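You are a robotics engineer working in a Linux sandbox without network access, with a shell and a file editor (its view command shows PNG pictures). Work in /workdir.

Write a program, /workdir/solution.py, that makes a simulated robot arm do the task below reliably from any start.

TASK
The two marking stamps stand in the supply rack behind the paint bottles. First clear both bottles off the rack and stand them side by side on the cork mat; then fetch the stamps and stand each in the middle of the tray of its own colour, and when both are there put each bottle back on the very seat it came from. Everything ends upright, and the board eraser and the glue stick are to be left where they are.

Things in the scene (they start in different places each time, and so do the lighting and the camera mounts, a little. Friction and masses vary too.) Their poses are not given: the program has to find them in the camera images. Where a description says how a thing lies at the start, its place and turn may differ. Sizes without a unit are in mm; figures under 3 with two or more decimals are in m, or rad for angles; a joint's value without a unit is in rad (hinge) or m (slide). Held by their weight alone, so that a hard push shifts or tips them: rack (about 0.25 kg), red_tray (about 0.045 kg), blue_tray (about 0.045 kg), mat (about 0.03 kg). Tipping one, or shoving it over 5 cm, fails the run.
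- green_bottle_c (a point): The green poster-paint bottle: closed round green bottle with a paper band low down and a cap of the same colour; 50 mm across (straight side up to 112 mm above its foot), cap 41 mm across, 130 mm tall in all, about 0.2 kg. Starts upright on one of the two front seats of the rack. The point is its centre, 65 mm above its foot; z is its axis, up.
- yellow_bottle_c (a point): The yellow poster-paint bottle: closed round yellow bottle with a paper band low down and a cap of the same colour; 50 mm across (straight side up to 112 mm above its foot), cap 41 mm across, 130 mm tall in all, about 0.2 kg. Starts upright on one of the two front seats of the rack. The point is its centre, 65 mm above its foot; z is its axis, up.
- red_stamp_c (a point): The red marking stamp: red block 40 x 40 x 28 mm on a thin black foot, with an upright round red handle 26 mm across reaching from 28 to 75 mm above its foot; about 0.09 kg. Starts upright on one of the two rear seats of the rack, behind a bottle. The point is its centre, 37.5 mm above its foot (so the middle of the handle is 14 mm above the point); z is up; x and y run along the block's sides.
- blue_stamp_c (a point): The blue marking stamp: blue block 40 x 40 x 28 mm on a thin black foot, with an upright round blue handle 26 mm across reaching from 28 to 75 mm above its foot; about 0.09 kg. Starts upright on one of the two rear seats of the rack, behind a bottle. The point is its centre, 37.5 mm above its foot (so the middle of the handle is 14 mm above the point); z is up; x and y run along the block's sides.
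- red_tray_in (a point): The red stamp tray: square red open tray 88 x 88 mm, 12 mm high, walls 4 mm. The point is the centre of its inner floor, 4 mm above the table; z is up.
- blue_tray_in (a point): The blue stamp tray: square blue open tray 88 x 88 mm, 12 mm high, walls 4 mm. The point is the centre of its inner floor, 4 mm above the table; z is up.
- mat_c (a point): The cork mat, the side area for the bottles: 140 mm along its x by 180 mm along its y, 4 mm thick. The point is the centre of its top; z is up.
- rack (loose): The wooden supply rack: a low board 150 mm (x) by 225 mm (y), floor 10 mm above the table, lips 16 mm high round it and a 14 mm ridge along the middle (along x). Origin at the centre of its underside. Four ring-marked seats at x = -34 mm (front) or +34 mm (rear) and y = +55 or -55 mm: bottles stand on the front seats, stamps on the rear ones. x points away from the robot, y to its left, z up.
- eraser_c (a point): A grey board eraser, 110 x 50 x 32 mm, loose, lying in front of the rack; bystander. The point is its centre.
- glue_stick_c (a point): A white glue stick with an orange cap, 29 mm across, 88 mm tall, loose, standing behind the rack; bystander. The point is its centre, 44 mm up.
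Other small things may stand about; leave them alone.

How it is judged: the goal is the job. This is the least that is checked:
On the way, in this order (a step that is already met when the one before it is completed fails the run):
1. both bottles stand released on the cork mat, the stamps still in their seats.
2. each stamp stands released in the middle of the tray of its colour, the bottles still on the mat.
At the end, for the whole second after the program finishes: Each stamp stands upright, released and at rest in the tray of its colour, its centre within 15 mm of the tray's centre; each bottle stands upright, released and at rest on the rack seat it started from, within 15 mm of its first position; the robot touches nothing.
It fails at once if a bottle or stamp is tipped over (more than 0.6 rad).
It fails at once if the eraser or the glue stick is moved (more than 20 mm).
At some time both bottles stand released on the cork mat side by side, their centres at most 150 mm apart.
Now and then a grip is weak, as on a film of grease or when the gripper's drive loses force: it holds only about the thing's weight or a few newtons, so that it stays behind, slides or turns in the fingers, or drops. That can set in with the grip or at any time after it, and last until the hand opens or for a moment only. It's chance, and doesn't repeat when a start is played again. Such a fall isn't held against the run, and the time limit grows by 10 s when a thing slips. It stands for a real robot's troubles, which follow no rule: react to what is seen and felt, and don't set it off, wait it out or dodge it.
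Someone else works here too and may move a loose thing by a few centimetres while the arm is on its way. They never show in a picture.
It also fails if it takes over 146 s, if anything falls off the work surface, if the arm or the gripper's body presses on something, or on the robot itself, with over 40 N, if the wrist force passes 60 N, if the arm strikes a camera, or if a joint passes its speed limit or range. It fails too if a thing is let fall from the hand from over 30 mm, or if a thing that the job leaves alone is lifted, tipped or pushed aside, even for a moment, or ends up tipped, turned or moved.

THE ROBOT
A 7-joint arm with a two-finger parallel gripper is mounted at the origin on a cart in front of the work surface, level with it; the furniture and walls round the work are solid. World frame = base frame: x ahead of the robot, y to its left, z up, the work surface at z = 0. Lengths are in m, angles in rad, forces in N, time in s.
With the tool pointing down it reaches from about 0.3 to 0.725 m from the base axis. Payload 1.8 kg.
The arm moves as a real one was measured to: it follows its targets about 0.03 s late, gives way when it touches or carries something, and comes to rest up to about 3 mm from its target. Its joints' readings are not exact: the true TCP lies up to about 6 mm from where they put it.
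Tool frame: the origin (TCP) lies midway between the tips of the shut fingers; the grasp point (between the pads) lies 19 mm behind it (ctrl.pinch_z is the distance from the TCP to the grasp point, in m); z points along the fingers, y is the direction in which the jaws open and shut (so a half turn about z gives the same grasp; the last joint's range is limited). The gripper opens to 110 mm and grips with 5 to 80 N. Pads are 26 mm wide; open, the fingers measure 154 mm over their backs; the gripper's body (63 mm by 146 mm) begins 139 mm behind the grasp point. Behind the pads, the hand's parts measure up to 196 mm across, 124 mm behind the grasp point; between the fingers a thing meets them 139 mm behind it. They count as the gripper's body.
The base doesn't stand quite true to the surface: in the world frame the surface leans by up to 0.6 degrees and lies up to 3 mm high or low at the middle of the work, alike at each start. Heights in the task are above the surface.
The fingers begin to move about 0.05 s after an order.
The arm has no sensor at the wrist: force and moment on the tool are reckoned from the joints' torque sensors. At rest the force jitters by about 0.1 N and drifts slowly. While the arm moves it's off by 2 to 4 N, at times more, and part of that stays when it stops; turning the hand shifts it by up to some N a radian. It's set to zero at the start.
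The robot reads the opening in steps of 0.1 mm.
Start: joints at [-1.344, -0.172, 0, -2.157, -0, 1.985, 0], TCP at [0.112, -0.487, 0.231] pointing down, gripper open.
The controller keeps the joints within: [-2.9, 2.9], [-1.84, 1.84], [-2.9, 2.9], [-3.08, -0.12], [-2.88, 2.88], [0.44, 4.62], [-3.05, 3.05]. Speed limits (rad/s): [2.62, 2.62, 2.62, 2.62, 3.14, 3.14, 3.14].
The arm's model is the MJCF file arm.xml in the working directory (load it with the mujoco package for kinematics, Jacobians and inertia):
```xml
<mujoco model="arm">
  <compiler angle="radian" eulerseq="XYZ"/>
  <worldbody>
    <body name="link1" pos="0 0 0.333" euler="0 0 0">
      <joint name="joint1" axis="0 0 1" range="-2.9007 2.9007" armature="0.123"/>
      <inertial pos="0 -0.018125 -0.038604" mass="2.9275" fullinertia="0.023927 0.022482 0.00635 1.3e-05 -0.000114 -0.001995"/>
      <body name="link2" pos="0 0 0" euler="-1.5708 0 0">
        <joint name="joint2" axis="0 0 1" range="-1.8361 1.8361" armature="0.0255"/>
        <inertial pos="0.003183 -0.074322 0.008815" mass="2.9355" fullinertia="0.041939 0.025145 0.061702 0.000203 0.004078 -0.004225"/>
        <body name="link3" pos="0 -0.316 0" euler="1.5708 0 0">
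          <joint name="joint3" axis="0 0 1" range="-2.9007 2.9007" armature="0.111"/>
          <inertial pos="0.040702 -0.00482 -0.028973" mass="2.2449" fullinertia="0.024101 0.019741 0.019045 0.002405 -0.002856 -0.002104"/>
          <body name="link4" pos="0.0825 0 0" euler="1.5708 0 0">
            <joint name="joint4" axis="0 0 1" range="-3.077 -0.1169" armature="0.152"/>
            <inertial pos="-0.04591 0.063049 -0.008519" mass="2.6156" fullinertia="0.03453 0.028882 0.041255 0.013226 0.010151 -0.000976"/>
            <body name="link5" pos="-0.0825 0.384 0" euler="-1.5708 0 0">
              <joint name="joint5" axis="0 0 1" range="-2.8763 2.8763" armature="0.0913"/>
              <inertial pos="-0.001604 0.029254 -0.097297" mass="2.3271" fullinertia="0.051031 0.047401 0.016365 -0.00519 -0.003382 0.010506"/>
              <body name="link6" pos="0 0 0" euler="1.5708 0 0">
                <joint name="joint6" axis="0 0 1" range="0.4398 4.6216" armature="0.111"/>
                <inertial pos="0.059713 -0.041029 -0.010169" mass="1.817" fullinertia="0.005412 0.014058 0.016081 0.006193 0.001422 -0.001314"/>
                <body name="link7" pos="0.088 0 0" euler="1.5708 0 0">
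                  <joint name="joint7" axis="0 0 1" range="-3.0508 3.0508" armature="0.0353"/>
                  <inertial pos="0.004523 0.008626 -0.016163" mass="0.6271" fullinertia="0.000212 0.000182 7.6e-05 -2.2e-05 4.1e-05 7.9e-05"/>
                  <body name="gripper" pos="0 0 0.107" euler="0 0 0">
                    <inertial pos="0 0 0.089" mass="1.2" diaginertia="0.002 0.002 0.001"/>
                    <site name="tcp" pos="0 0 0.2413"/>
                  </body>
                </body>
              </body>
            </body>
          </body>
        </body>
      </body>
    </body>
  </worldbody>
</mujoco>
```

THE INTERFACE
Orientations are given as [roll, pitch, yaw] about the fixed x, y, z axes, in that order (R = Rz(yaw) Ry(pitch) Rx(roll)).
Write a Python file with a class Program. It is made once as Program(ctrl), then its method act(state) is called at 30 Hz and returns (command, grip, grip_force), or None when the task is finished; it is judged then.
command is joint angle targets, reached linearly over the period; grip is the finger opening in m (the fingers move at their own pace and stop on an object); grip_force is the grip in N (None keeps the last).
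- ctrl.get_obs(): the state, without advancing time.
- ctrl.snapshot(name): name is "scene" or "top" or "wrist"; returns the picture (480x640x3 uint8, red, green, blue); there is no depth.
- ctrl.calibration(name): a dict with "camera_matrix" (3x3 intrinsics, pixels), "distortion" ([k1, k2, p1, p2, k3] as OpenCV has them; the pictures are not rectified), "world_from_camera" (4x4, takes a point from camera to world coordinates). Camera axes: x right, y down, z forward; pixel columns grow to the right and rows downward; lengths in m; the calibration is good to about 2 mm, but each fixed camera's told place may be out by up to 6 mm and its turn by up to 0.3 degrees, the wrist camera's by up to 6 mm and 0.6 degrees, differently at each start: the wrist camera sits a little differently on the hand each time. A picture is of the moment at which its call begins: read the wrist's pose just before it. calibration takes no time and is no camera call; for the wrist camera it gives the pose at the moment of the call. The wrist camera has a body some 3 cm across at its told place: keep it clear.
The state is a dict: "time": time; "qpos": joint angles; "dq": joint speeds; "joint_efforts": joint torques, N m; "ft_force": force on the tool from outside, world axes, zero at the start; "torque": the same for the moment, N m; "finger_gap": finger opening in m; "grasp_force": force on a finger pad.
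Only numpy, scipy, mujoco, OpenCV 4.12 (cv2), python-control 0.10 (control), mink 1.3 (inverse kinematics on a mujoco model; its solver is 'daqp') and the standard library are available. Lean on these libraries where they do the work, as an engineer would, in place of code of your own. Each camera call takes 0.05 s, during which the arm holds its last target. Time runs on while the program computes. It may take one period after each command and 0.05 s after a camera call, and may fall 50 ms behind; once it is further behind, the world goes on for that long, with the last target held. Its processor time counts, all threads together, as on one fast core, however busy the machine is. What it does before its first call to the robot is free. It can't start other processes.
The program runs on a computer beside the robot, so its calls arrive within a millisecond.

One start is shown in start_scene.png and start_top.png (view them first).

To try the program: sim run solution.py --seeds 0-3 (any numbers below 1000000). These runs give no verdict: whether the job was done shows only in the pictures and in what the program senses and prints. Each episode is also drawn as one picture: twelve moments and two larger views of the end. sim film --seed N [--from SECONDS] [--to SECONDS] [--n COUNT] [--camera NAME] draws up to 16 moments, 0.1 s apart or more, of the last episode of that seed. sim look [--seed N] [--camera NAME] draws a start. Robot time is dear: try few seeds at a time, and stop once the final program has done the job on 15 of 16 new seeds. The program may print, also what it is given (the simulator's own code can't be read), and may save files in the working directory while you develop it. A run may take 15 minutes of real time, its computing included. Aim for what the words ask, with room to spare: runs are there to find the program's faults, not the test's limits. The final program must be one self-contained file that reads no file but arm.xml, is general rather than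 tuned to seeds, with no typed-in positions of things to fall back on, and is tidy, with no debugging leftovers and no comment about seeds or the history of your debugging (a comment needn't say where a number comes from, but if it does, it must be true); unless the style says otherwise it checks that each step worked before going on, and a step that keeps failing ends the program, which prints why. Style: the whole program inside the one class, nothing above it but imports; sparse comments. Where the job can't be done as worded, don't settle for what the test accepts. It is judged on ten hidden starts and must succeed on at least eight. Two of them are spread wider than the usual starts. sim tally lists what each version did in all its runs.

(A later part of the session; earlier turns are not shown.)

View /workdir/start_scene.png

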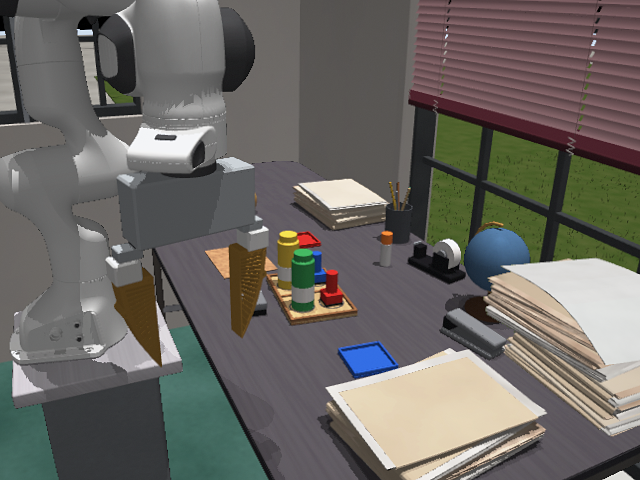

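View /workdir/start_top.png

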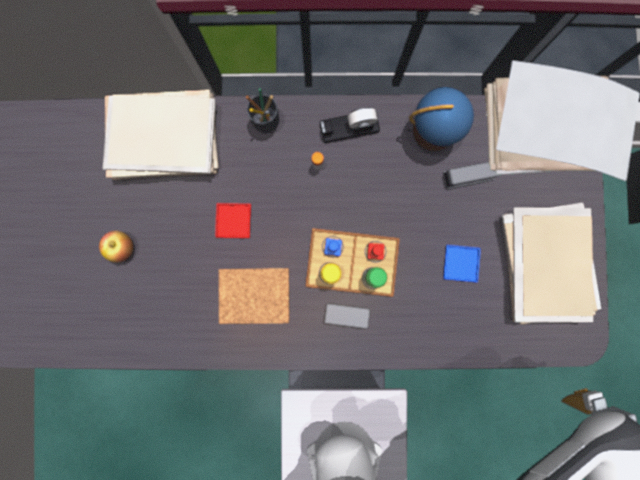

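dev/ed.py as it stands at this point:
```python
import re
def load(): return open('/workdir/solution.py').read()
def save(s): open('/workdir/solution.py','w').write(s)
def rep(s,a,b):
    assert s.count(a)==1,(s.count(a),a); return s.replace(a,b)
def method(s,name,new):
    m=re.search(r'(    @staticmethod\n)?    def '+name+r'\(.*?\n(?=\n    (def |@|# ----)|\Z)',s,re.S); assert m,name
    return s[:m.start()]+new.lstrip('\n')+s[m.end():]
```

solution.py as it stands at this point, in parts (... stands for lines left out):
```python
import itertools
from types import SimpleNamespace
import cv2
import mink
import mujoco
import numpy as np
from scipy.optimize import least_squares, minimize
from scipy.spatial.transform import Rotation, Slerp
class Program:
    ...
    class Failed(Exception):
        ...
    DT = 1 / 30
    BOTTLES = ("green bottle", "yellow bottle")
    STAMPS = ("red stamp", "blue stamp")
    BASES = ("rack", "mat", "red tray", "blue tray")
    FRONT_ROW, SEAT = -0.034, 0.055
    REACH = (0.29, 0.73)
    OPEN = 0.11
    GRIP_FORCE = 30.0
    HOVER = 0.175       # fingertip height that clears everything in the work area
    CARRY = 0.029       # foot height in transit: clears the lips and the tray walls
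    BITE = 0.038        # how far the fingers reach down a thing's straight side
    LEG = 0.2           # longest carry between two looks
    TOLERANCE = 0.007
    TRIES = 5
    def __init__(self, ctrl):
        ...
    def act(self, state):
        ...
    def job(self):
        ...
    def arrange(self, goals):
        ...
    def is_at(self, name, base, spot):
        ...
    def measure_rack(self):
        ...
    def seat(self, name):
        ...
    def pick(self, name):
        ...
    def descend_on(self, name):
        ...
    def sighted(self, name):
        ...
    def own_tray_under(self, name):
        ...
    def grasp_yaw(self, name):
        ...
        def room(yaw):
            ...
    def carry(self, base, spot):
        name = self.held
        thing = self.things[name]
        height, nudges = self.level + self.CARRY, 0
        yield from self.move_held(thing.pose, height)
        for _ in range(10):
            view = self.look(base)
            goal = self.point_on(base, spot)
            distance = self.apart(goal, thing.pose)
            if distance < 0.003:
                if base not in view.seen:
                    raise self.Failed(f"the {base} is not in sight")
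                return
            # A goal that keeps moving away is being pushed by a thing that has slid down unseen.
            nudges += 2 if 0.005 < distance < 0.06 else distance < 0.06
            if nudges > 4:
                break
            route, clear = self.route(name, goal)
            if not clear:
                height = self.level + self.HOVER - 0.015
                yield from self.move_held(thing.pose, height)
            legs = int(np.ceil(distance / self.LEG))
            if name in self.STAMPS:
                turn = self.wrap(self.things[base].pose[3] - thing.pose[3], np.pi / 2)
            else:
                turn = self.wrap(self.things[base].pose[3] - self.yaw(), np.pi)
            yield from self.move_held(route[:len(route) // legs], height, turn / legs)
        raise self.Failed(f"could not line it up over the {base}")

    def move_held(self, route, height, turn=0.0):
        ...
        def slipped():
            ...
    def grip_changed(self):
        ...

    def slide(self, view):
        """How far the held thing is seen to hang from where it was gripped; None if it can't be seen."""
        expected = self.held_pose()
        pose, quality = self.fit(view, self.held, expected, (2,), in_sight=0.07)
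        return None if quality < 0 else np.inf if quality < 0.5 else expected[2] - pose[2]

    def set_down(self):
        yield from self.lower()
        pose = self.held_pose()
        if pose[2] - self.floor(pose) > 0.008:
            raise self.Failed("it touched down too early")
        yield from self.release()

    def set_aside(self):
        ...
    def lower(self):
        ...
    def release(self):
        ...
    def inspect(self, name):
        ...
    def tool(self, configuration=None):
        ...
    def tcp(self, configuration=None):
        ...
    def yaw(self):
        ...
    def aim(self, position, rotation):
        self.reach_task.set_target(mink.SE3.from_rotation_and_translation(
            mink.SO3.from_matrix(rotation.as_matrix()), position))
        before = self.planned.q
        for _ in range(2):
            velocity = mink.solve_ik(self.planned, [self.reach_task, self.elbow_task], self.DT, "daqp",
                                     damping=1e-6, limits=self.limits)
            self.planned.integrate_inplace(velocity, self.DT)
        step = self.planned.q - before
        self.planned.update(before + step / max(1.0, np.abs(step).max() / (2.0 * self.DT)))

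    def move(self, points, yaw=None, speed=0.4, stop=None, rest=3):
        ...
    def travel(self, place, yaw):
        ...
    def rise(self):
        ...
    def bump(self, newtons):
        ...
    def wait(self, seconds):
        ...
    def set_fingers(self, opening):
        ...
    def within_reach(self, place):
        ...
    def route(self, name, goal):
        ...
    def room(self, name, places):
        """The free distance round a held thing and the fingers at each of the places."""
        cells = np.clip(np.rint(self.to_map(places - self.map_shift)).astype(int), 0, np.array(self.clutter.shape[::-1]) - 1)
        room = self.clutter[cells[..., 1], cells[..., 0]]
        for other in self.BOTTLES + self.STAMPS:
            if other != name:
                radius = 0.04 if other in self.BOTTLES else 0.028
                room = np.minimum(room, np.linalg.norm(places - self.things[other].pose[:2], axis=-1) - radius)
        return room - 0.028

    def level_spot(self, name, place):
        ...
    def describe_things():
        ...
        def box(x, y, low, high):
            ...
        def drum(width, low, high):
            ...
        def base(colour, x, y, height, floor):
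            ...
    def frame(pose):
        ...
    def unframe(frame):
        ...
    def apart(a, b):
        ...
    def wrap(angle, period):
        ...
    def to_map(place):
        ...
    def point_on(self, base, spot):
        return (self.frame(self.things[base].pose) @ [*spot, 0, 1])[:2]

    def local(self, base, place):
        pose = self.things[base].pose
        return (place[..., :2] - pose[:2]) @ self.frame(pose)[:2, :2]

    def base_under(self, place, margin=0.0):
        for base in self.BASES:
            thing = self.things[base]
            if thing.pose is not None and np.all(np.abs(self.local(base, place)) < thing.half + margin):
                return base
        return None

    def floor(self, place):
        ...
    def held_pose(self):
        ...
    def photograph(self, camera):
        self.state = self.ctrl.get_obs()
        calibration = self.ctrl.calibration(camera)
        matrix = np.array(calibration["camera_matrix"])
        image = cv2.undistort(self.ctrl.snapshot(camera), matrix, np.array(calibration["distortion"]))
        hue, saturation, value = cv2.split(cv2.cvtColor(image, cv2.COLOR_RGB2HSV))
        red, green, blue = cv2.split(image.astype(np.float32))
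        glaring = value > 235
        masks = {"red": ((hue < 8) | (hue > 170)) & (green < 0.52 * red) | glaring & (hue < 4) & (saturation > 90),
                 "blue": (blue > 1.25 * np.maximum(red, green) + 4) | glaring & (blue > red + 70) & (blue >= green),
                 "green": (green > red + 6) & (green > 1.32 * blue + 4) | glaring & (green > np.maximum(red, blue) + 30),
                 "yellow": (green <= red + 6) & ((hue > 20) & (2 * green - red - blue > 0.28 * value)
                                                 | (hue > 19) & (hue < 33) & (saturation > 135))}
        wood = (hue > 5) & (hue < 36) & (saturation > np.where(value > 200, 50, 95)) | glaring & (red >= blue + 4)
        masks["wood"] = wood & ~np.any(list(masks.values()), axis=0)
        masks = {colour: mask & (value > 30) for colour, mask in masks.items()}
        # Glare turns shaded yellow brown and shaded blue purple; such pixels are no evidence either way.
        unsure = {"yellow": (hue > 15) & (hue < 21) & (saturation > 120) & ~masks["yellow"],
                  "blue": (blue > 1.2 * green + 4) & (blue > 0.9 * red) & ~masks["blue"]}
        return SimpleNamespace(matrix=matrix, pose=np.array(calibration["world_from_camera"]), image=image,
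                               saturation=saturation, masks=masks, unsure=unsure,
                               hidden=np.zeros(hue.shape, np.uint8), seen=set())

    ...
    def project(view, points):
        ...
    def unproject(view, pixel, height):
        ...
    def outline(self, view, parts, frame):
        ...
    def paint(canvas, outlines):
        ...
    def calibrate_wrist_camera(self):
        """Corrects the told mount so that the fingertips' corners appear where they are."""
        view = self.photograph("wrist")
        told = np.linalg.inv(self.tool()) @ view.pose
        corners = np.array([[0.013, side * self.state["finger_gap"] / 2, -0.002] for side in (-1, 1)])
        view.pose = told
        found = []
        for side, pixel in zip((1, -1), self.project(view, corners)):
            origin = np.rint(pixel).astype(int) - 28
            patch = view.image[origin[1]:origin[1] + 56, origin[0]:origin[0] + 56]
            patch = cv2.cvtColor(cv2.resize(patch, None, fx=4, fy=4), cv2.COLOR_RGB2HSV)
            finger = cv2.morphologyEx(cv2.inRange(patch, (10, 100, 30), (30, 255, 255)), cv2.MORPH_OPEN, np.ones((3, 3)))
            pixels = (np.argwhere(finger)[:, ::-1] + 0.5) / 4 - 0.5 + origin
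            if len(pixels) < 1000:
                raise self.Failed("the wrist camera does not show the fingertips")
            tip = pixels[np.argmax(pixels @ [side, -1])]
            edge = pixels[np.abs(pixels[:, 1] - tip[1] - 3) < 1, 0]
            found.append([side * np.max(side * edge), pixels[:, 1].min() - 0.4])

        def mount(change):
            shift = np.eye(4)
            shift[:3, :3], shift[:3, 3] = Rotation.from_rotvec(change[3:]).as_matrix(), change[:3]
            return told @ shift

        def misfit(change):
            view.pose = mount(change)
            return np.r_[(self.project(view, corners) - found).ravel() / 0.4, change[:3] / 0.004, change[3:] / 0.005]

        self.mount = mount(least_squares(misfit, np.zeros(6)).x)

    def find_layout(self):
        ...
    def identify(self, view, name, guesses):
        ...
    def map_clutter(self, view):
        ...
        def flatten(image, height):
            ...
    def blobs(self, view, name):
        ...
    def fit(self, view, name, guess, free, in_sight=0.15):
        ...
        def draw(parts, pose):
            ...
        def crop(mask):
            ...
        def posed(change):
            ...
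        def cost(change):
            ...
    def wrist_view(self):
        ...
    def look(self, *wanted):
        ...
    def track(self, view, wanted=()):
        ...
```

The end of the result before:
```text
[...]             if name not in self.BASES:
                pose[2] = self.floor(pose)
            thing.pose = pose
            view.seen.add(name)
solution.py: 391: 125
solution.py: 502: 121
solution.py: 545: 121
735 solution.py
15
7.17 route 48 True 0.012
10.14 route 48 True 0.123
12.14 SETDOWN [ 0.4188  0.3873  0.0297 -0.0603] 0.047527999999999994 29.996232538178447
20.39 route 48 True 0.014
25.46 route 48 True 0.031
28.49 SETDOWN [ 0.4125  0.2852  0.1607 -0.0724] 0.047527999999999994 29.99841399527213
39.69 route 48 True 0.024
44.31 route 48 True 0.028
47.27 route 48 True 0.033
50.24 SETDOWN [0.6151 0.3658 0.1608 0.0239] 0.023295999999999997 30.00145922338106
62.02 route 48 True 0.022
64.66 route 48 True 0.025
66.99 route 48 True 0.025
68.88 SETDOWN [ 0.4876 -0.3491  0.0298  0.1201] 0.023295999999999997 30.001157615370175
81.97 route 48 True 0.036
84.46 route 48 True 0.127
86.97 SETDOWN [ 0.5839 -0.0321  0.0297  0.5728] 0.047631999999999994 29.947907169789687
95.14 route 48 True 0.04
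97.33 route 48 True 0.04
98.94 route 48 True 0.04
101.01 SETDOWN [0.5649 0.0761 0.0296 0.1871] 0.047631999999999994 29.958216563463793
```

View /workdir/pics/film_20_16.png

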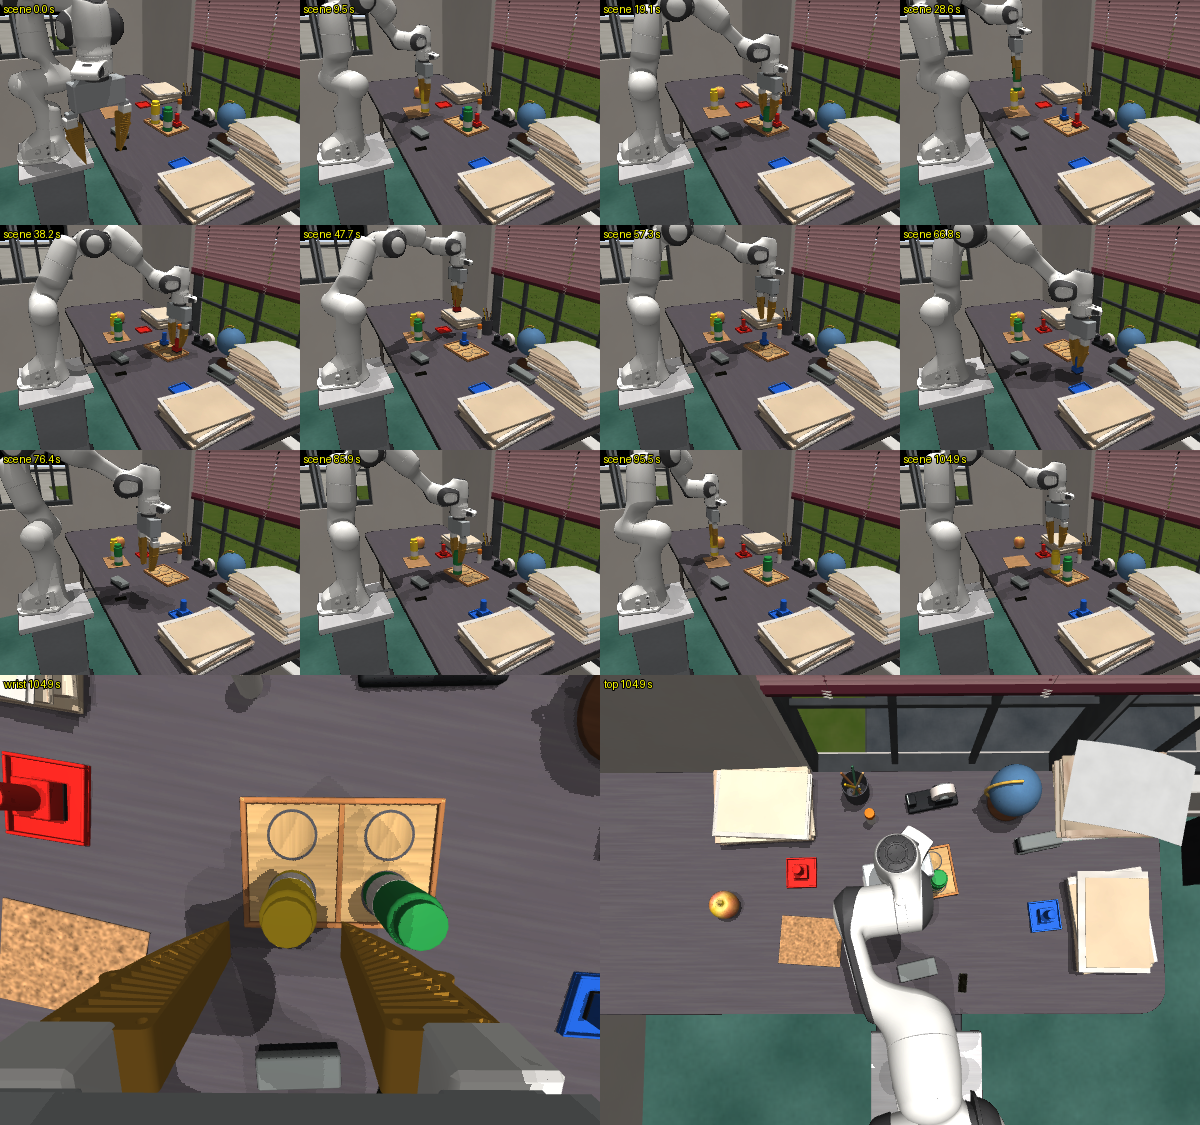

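```bash
cd /workdir; python - <<'E'
import sys; sys.path.insert(0,'dev')
from ed import *
s=load()
s=rep(s,'''            nudges += 2 if 0.005 < distance < 0.06 else distance < 0.06
''','''            if distance < 0.06:
                nudges += 2 if distance > 0.005 else 1
''')
s=rep(s,'''        cells = np.clip(np.rint(self.to_map(places - self.map_shift)).astype(int), 0, np.array(self.clutter.shape[::-1]) - 1)
''','''        cells = np.rint(self.to_map(places - self.map_shift)).astype(int)
        cells = np.clip(cells, 0, np.array(self.clutter.shape[::-1]) - 1)
''')
s=rep(s,'''1.32 * blue + 4) | glaring & (green > np.maximum(red, blue) + 30),''','''1.32 * blue + 4)
                          | glaring & (green > np.maximum(red, blue) + 30),''')
s=rep(s,'''            finger = cv2.morphologyEx(cv2.inRange(patch, (10, 100, 30), (30, 255, 255)), cv2.MORPH_OPEN, np.ones((3, 3)))
''','''            finger = cv2.inRange(patch, (10, 100, 30), (30, 255, 255))
            finger = cv2.morphologyEx(finger, cv2.MORPH_OPEN, np.ones((3, 3)))
''')
s=rep(s,"def base_under(self, place, margin=0.0):","def base_under(self, place):")
s=rep(s,"< thing.half + margin)","< thing.half)")
s=rep(s,'''    def set_down(self):
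        yield from self.lower()
''','''    def set_down(self):
        yield from self.lower()
''')
s=rep(s,"                                     damping=1e-6","                                     damping=1e-6")
save(s)
E
awk 'length>120' solution.py; md5sum solution.py; sim run solution.py --seeds 100-107
```

```text
13a15481d0367c240c559b33dfdecdd3  solution.py
seed 100: ran (84.68 s, 0.22 s of it while the program computed)
  peaks (forces smoothed over 0.04 s; joint_speed as a share of its limit): {'wrist_N': 6.94, 'joint_speed': 0.45}
  printed:
    Done: stamps in their trays, bottles back on their seats.
seed 101: ran (85.59 s, 0.23 s of it while the program computed)
  peaks (forces smoothed over 0.04 s; joint_speed as a share of its limit): {'wrist_N': 6.53, 'joint_speed': 0.59}
  printed:
    Done: stamps in their trays, bottles back on their seats.
seed 102: ran (82.83 s, 0.12 s of it while the program computed)
  peaks (forces smoothed over 0.04 s; joint_speed as a share of its limit): {'wrist_N': 6.07, 'joint_speed': 0.47}; upsets: ['mat was moved 26 mm at 7.3 s']
  printed:
    Done: stamps in their trays, bottles back on their seats.
seed 103: ran (82.19 s, 0.21 s of it while the program computed)
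  peaks (forces smoothed over 0.04 s; joint_speed as a share of its limit): {'wrist_N': 7.24, 'joint_speed': 0.49}; upsets: ['mat was moved 18 mm at 1.4 s']
  printed:
    Done: stamps in their trays, bottles back on their seats.
seed 104: ran (84.28 s, 0.17 s of it while the program computed)
  peaks (forces smoothed over 0.04 s; joint_speed as a share of its limit): {'wrist_N': 5.53, 'joint_speed': 0.51}
  printed:
    Done: stamps in their trays, bottles back on their seats.
seed 105: ran (80.13 s, 0.22 s of it while the program computed)
  peaks (forces smoothed over 0.04 s; joint_speed as a share of its limit): {'wrist_N': 5.49, 'joint_speed': 0.53}; upsets: ['mat was moved 29 mm at 7.3 s']
  printed:
    Done: stamps in their trays, bottles back on their seats.
seed 106: ran (78.1 s, 0.27 s of it while the program computed)
  peaks (forces smoothed over 0.04 s; joint_speed as a share of its limit): {'wrist_N': 6.5, 'joint_speed': 0.65}
  printed:
    Done: stamps in their trays, bottles back on their seats.
seed 107: ran (77.38 s, 0.17 s of it while the program computed)
  peaks (forces smoothed over 0.04 s; joint_speed as a share of its limit): {'wrist_N': 7.07, 'joint_speed': 0.55}
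  printed:
    Done: stamps in their trays, bottles back on their seats.
seed 100 drawn, picture: /workdir/pics/film_28_100.png
seed 101 drawn, picture: /workdir/pics/film_28_101.png
seed 102 drawn, picture: /workdir/pics/film_28_102.png
seed 103 drawn, picture: /workdir/pics/film_28_103.png
seed 104 drawn, picture: /workdir/pics/film_28_104.png
seed 105 drawn, picture: /workdir/pics/film_28_105.png
seed 106 drawn, picture: /workdir/pics/film_28_106.png
seed 107 drawn, picture: /workdir/pics/film_28_107.png
8 run
```

```bash
cd /workdir; sim run solution.py --seeds 108-115; cat > dev/ends.py <<'E'
import sys,glob,cv2,numpy as np
I=[]
for s in range(int(sys.argv[1]),int(sys.argv[1])+8):
    f=cv2.imread(glob.glob(f'pics/film_*_{s}.png')[-1])
    a=cv2.resize(f[60:200,90:250],(400,350),interpolation=cv2.INTER_CUBIC); b=cv2.resize(f[450+60:450+200,990:1150],(400,350),interpolation=cv2.INTER_CUBIC)
    r=np.hstack([cv2.resize(a,(320,280)),cv2.resize(f[675:,:600],(373,280)),cv2.resize(f[780:1020,680:1120],(513,280))]); cv2.putText(r,str(s),(5,25),0,.9,(255,255,255),2); I.append(r)
cv2.imwrite(sys.argv[2],np.vstack([np.hstack(I[i:i+2]) for i in range(0,8,2)]))
E
python dev/ends.py 100 e1.png; python dev/ends.py 108 e2.png
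```

View /workdir/e1.png

View /workdir/e2.png

```text
seed 108: ran (74.53 s, 0.07 s of it while the program computed)
  peaks (forces smoothed over 0.04 s; joint_speed as a share of its limit): {'wrist_N': 4.93, 'joint_speed': 0.54}; upsets: ['mat was moved 27 mm at 3.1 s']
  printed:
    Done: stamps in their trays, bottles back on their seats.
seed 109: ran (79.39 s, 0.24 s of it while the program computed)
  peaks (forces smoothed over 0.04 s; joint_speed as a share of its limit): {'wrist_N': 6.57, 'joint_speed': 0.48}
  printed:
    Done: stamps in their trays, bottles back on their seats.
seed 110: ran (95.57 s, 0.26 s of it while the program computed)
  peaks (forces smoothed over 0.04 s; joint_speed as a share of its limit): {'wrist_N': 6.58, 'joint_speed': 0.56}
  printed:
    Done: stamps in their trays, bottles back on their seats.
seed 111: ran (87.71 s, 0.19 s of it while the program computed)
  peaks (forces smoothed over 0.04 s; joint_speed as a share of its limit): {'wrist_N': 5.92, 'joint_speed': 0.47}
  printed:
    Done: stamps in their trays, bottles back on their seats.
seed 112: ran (86.24 s, 0.24 s of it while the program computed)
  peaks (forces smoothed over 0.04 s; joint_speed as a share of its limit): {'wrist_N': 5.39, 'joint_speed': 0.46}
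  printed:
    30.4 s, red stamp: it slipped
    Done: stamps in their trays, bottles back on their seats.
seed 113: ran (79.58 s, 0.17 s of it while the program computed)
  peaks (forces smoothed over 0.04 s; joint_speed as a share of its limit): {'wrist_N': 5.63, 'joint_speed': 0.47}
  printed:
    Done: stamps in their trays, bottles back on their seats.
seed 114: ran (88.67 s, 0.2 s of it while the program computed)
  peaks (forces smoothed over 0.04 s; joint_speed as a share of its limit): {'wrist_N': 6.3, 'joint_speed': 0.47}
  printed:
    Done: stamps in their trays, bottles back on their seats.
seed 115: ran (84.53 s, 0.23 s of it while the program computed)
  peaks (forces smoothed over 0.04 s; joint_speed as a share of its limit): {'wrist_N': 6.16, 'joint_speed': 0.54}
  printed:
    Done: stamps in their trays, bottles back on their seats.
seed 108 drawn, picture: /workdir/pics/film_36_108.png
seed 109 drawn, picture: /workdir/pics/film_36_109.png
seed 110 drawn, picture: /workdir/pics/film_36_110.png
seed 111 drawn, picture: /workdir/pics/film_36_111.png
seed 112 drawn, picture: /workdir/pics/film_36_112.png
seed 113 drawn, picture: /workdir/pics/film_36_113.png
seed 114 drawn, picture: /workdir/pics/film_36_114.png
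seed 115 drawn, picture: /workdir/pics/film_36_115.png
8 run
```

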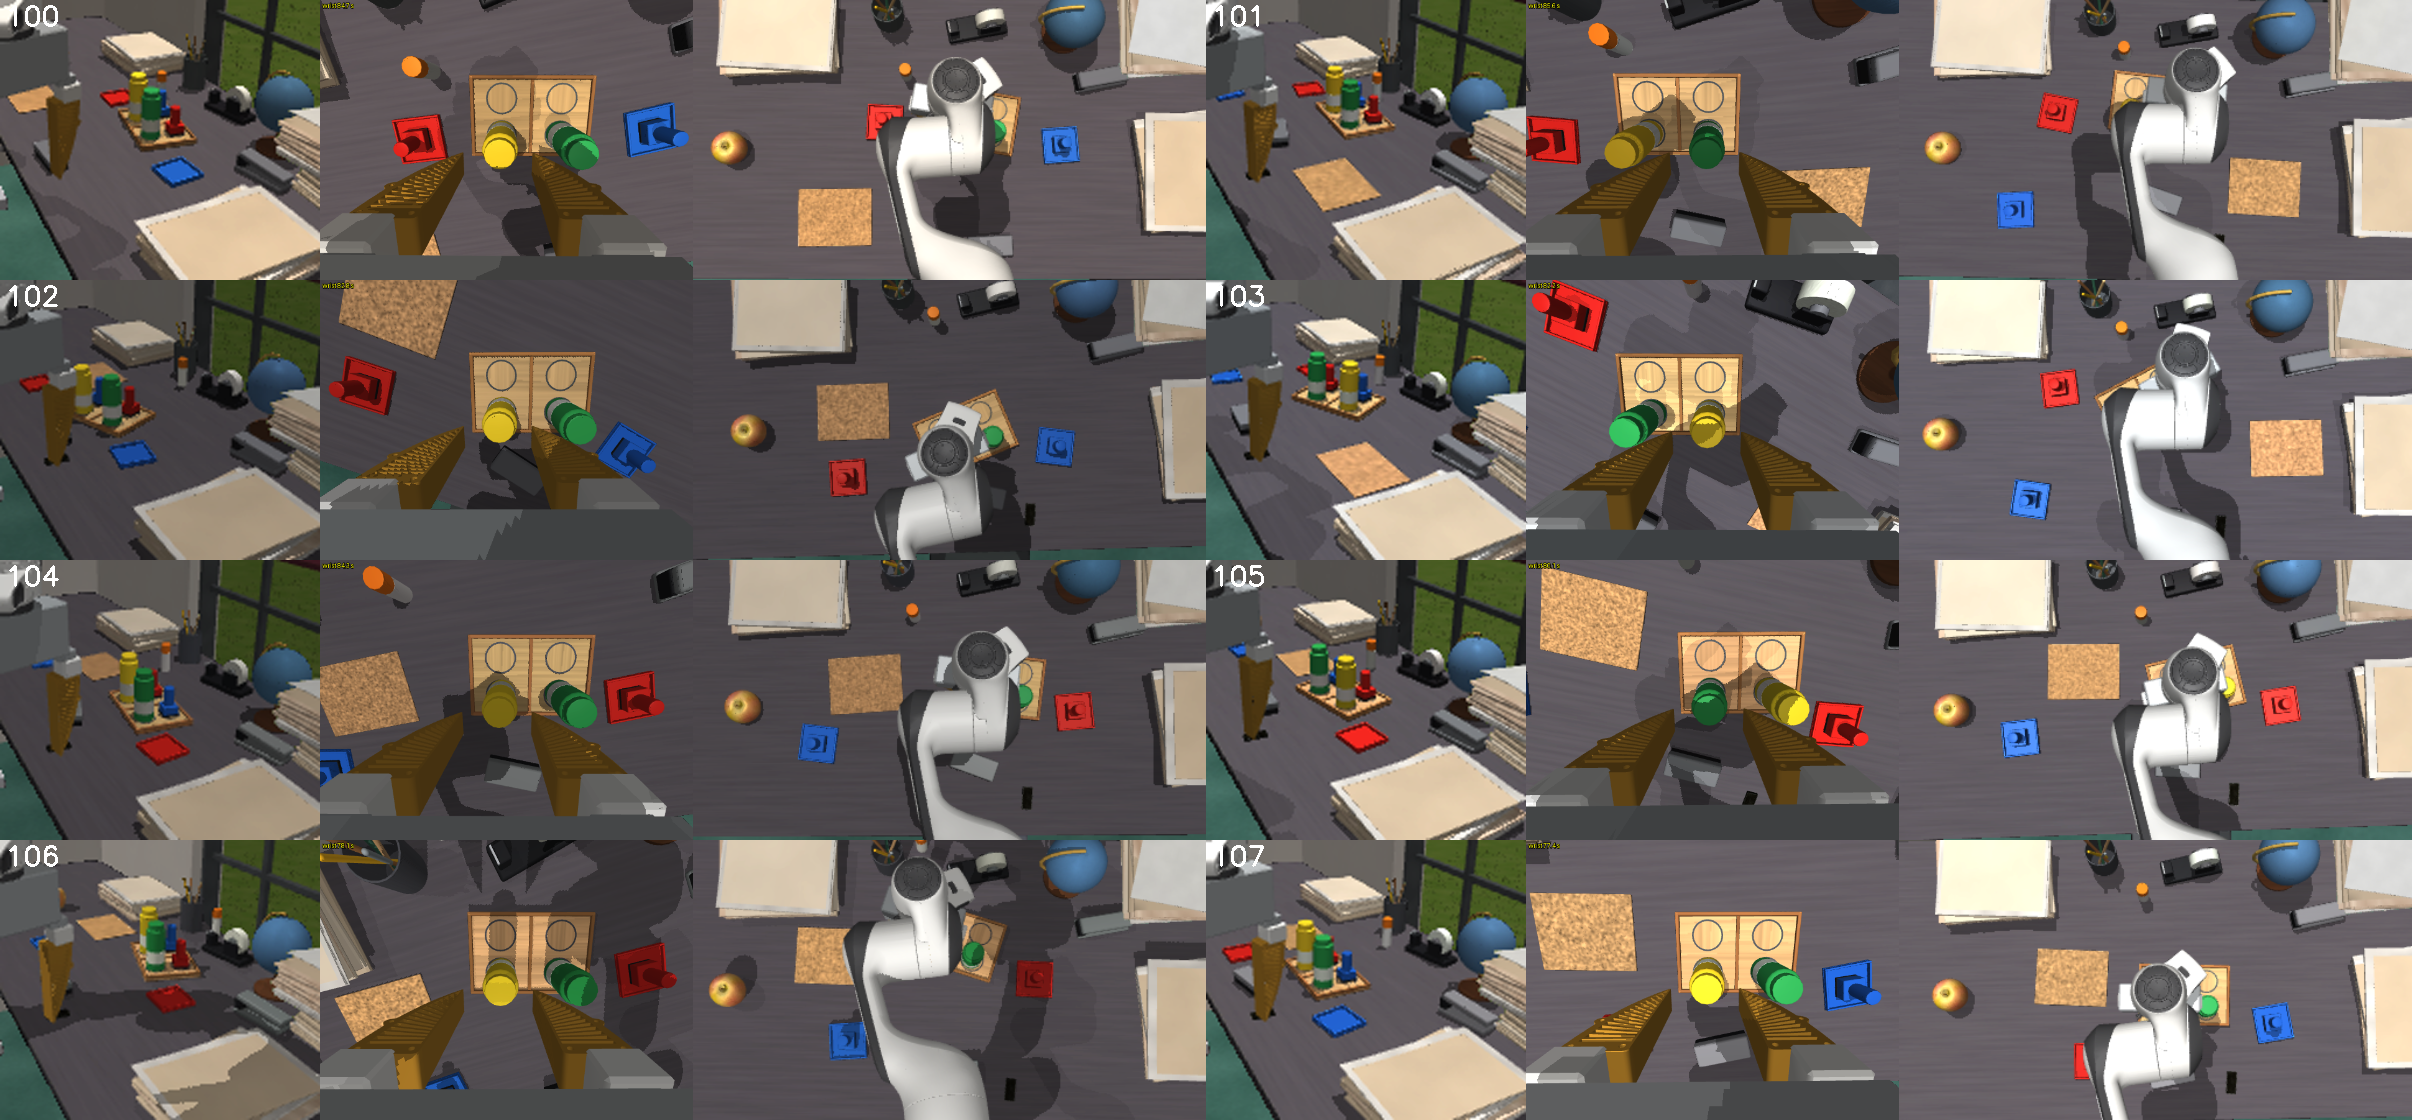

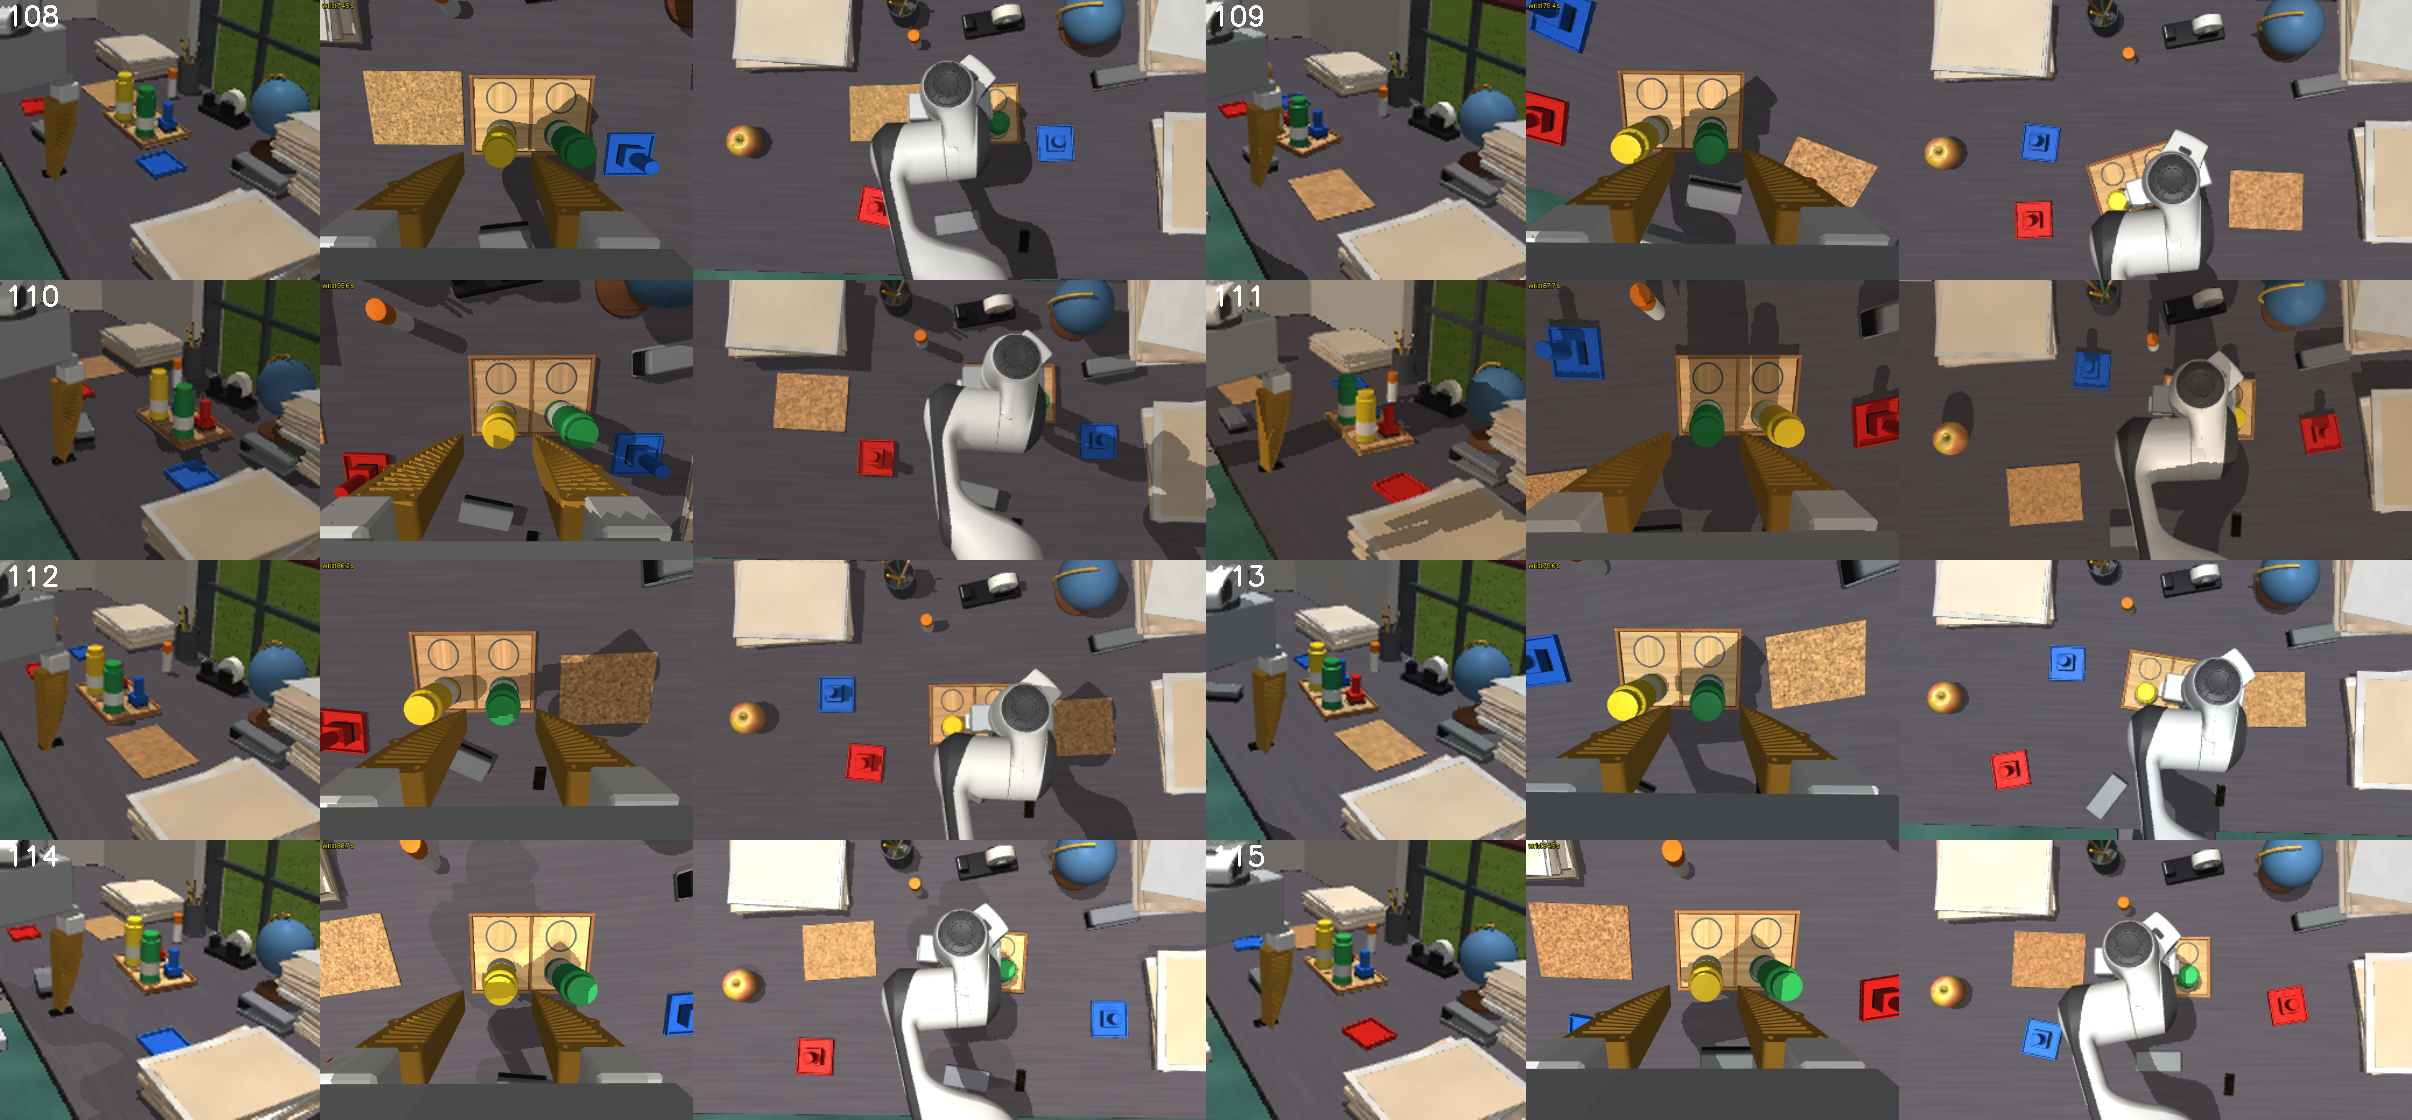

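```bash
cd /workdir; sim film --seed 107 --from 0 --to 77 --n 12 --camera top; sim tally | cut -c1-200 | tail -50; md5sum solution.py; cp "$(ls -t pics/part_*_107.png | head -1)" m.png
```

View /workdir/m.png

```text
picture: /workdir/pics/part_2_107.png
version 1, dev/probe.py: 1 runs, on seeds 0; peak wrist force 2 N, highest fall 0 mm, largest shift of a thing to be left alone 0 mm
version 2, dev/logged.py: 1 runs, on seeds 0; peak wrist force 22 N, highest fall 1 mm, largest shift of a thing to be left alone 320 mm
version 3, dev/logged.py: 2 runs, on seeds 0-1; peak wrist force 7 N, highest fall 0 mm, largest shift of a thing to be left alone 3 mm
version 4, dev/logged.py: 4 runs, on seeds 2-5; peak wrist force 7 N, highest fall 0 mm, largest shift of a thing to be left alone 5 mm
version 5, dev/logged.py: 4 runs, on seeds 3,6-8; peak wrist force 6 N, highest fall 0 mm, largest shift of a thing to be left alone 4 mm
version 6, dev/logged.py: 3 runs, on seeds 9-11; peak wrist force 9 N, highest fall 8 mm, largest shift of a thing to be left alone 341 mm
version 7, dev/logged.py: 4 runs, on seeds 12-15; peak wrist force 6 N, highest fall 0 mm, largest shift of a thing to be left alone 5 mm
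version 8, dev/logged.py: 1 runs, on seeds 16; peak wrist force 6 N, highest fall 0 mm, largest shift of a thing to be left alone 4 mm
version 9, solution.py as it stands: 16 runs, on seeds 100-115; peak wrist force 7 N, highest fall 0 mm, largest shift of a thing to be left alone 6 mm
13a15481d0367c240c559b33dfdecdd3  solution.py
```

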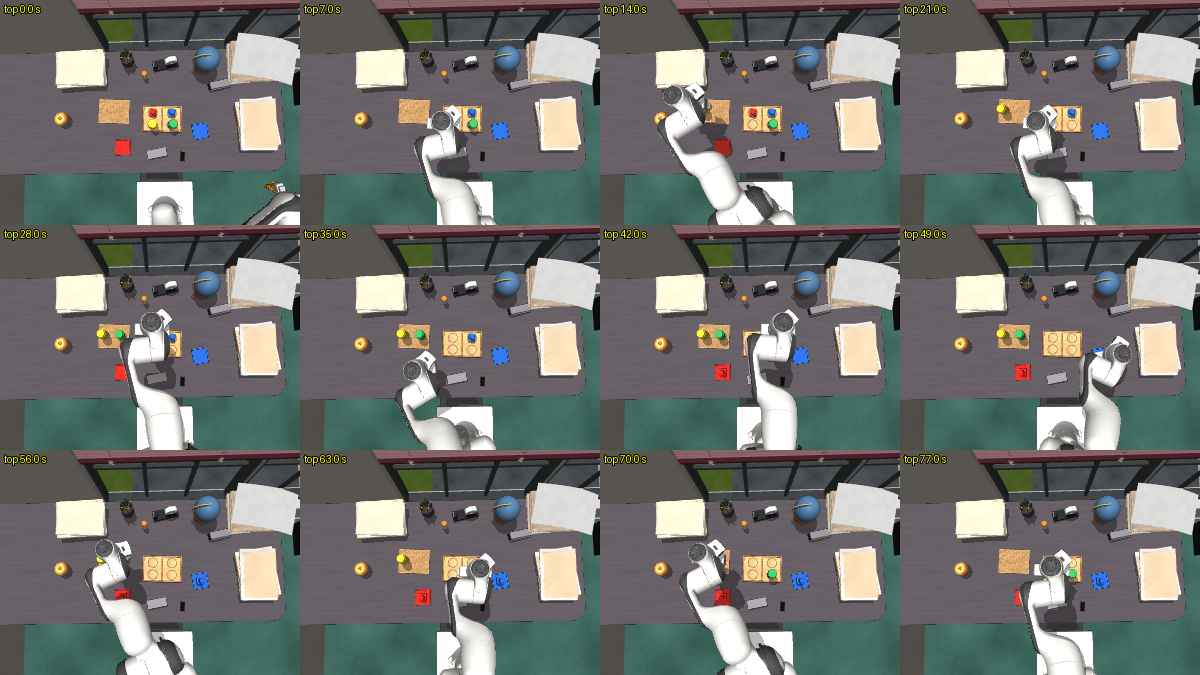

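```bash
cd /workdir; python - <<'E'
import pickle,numpy as np
G={'v3 (tally 3)':['0.5732','0.5779'],'v4 (5)':['0.5356','0.5985','0.6621','0.6402'],'v5 (4)':['0.6016','0.4989','0.4962','0.5882'],'v6 (341)':['0.6469','0.6189','0.5935'],'v7 (5)':['0.5809','0.5751','0.5461','0.4717'],'v8 (4)':['0.6072']}
for g,ts in G.items():
    out=[]
    for t in ts:
        V=pickle.load(open(f'dev/log_{t}.pkl','rb'))['V']
        def loc(v,n):
            r=v['things']['rack'];c,s=np.cos(r[3]),np.sin(r[3]);return (v['things'][n][:2]-r[:2])@np.array([[c,-s],[s,c]])
        a=V[min(1,len(V)-1)]
        out+=[round(float(np.linalg.norm(loc(a,n)-loc(V[-1],n)))*1000,1) for n in('green bottle','yellow bottle')]
    print(g,'bottle start-to-end mm:',out)
print('v2 (320): green',np.hypot(.5958-.5189,.2662+.0469)*1000)
E
```

```text
v3 (tally 3) bottle start-to-end mm: [3.0, 1.6, 1.8, 2.9]
v4 (5) bottle start-to-end mm: [4.4, 2.8, 0.0, 0.0, 3.2, 2.2, 4.4, 5.3]
v5 (4) bottle start-to-end mm: [2.0, 1.4, 1.2, 1.9, 2.8, 0.7, 2.7, 1.3]
v6 (341) bottle start-to-end mm: [3.5, 4.3, 2.4, 2.3, 114.2, 345.2]
v7 (5) bottle start-to-end mm: [3.1, 3.4, 4.7, 4.8, 2.9, 1.5, 5.0, 3.3]
v8 (4) bottle start-to-end mm: [3.2, 4.2]
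v2 (320): green 322.4053659603078
```

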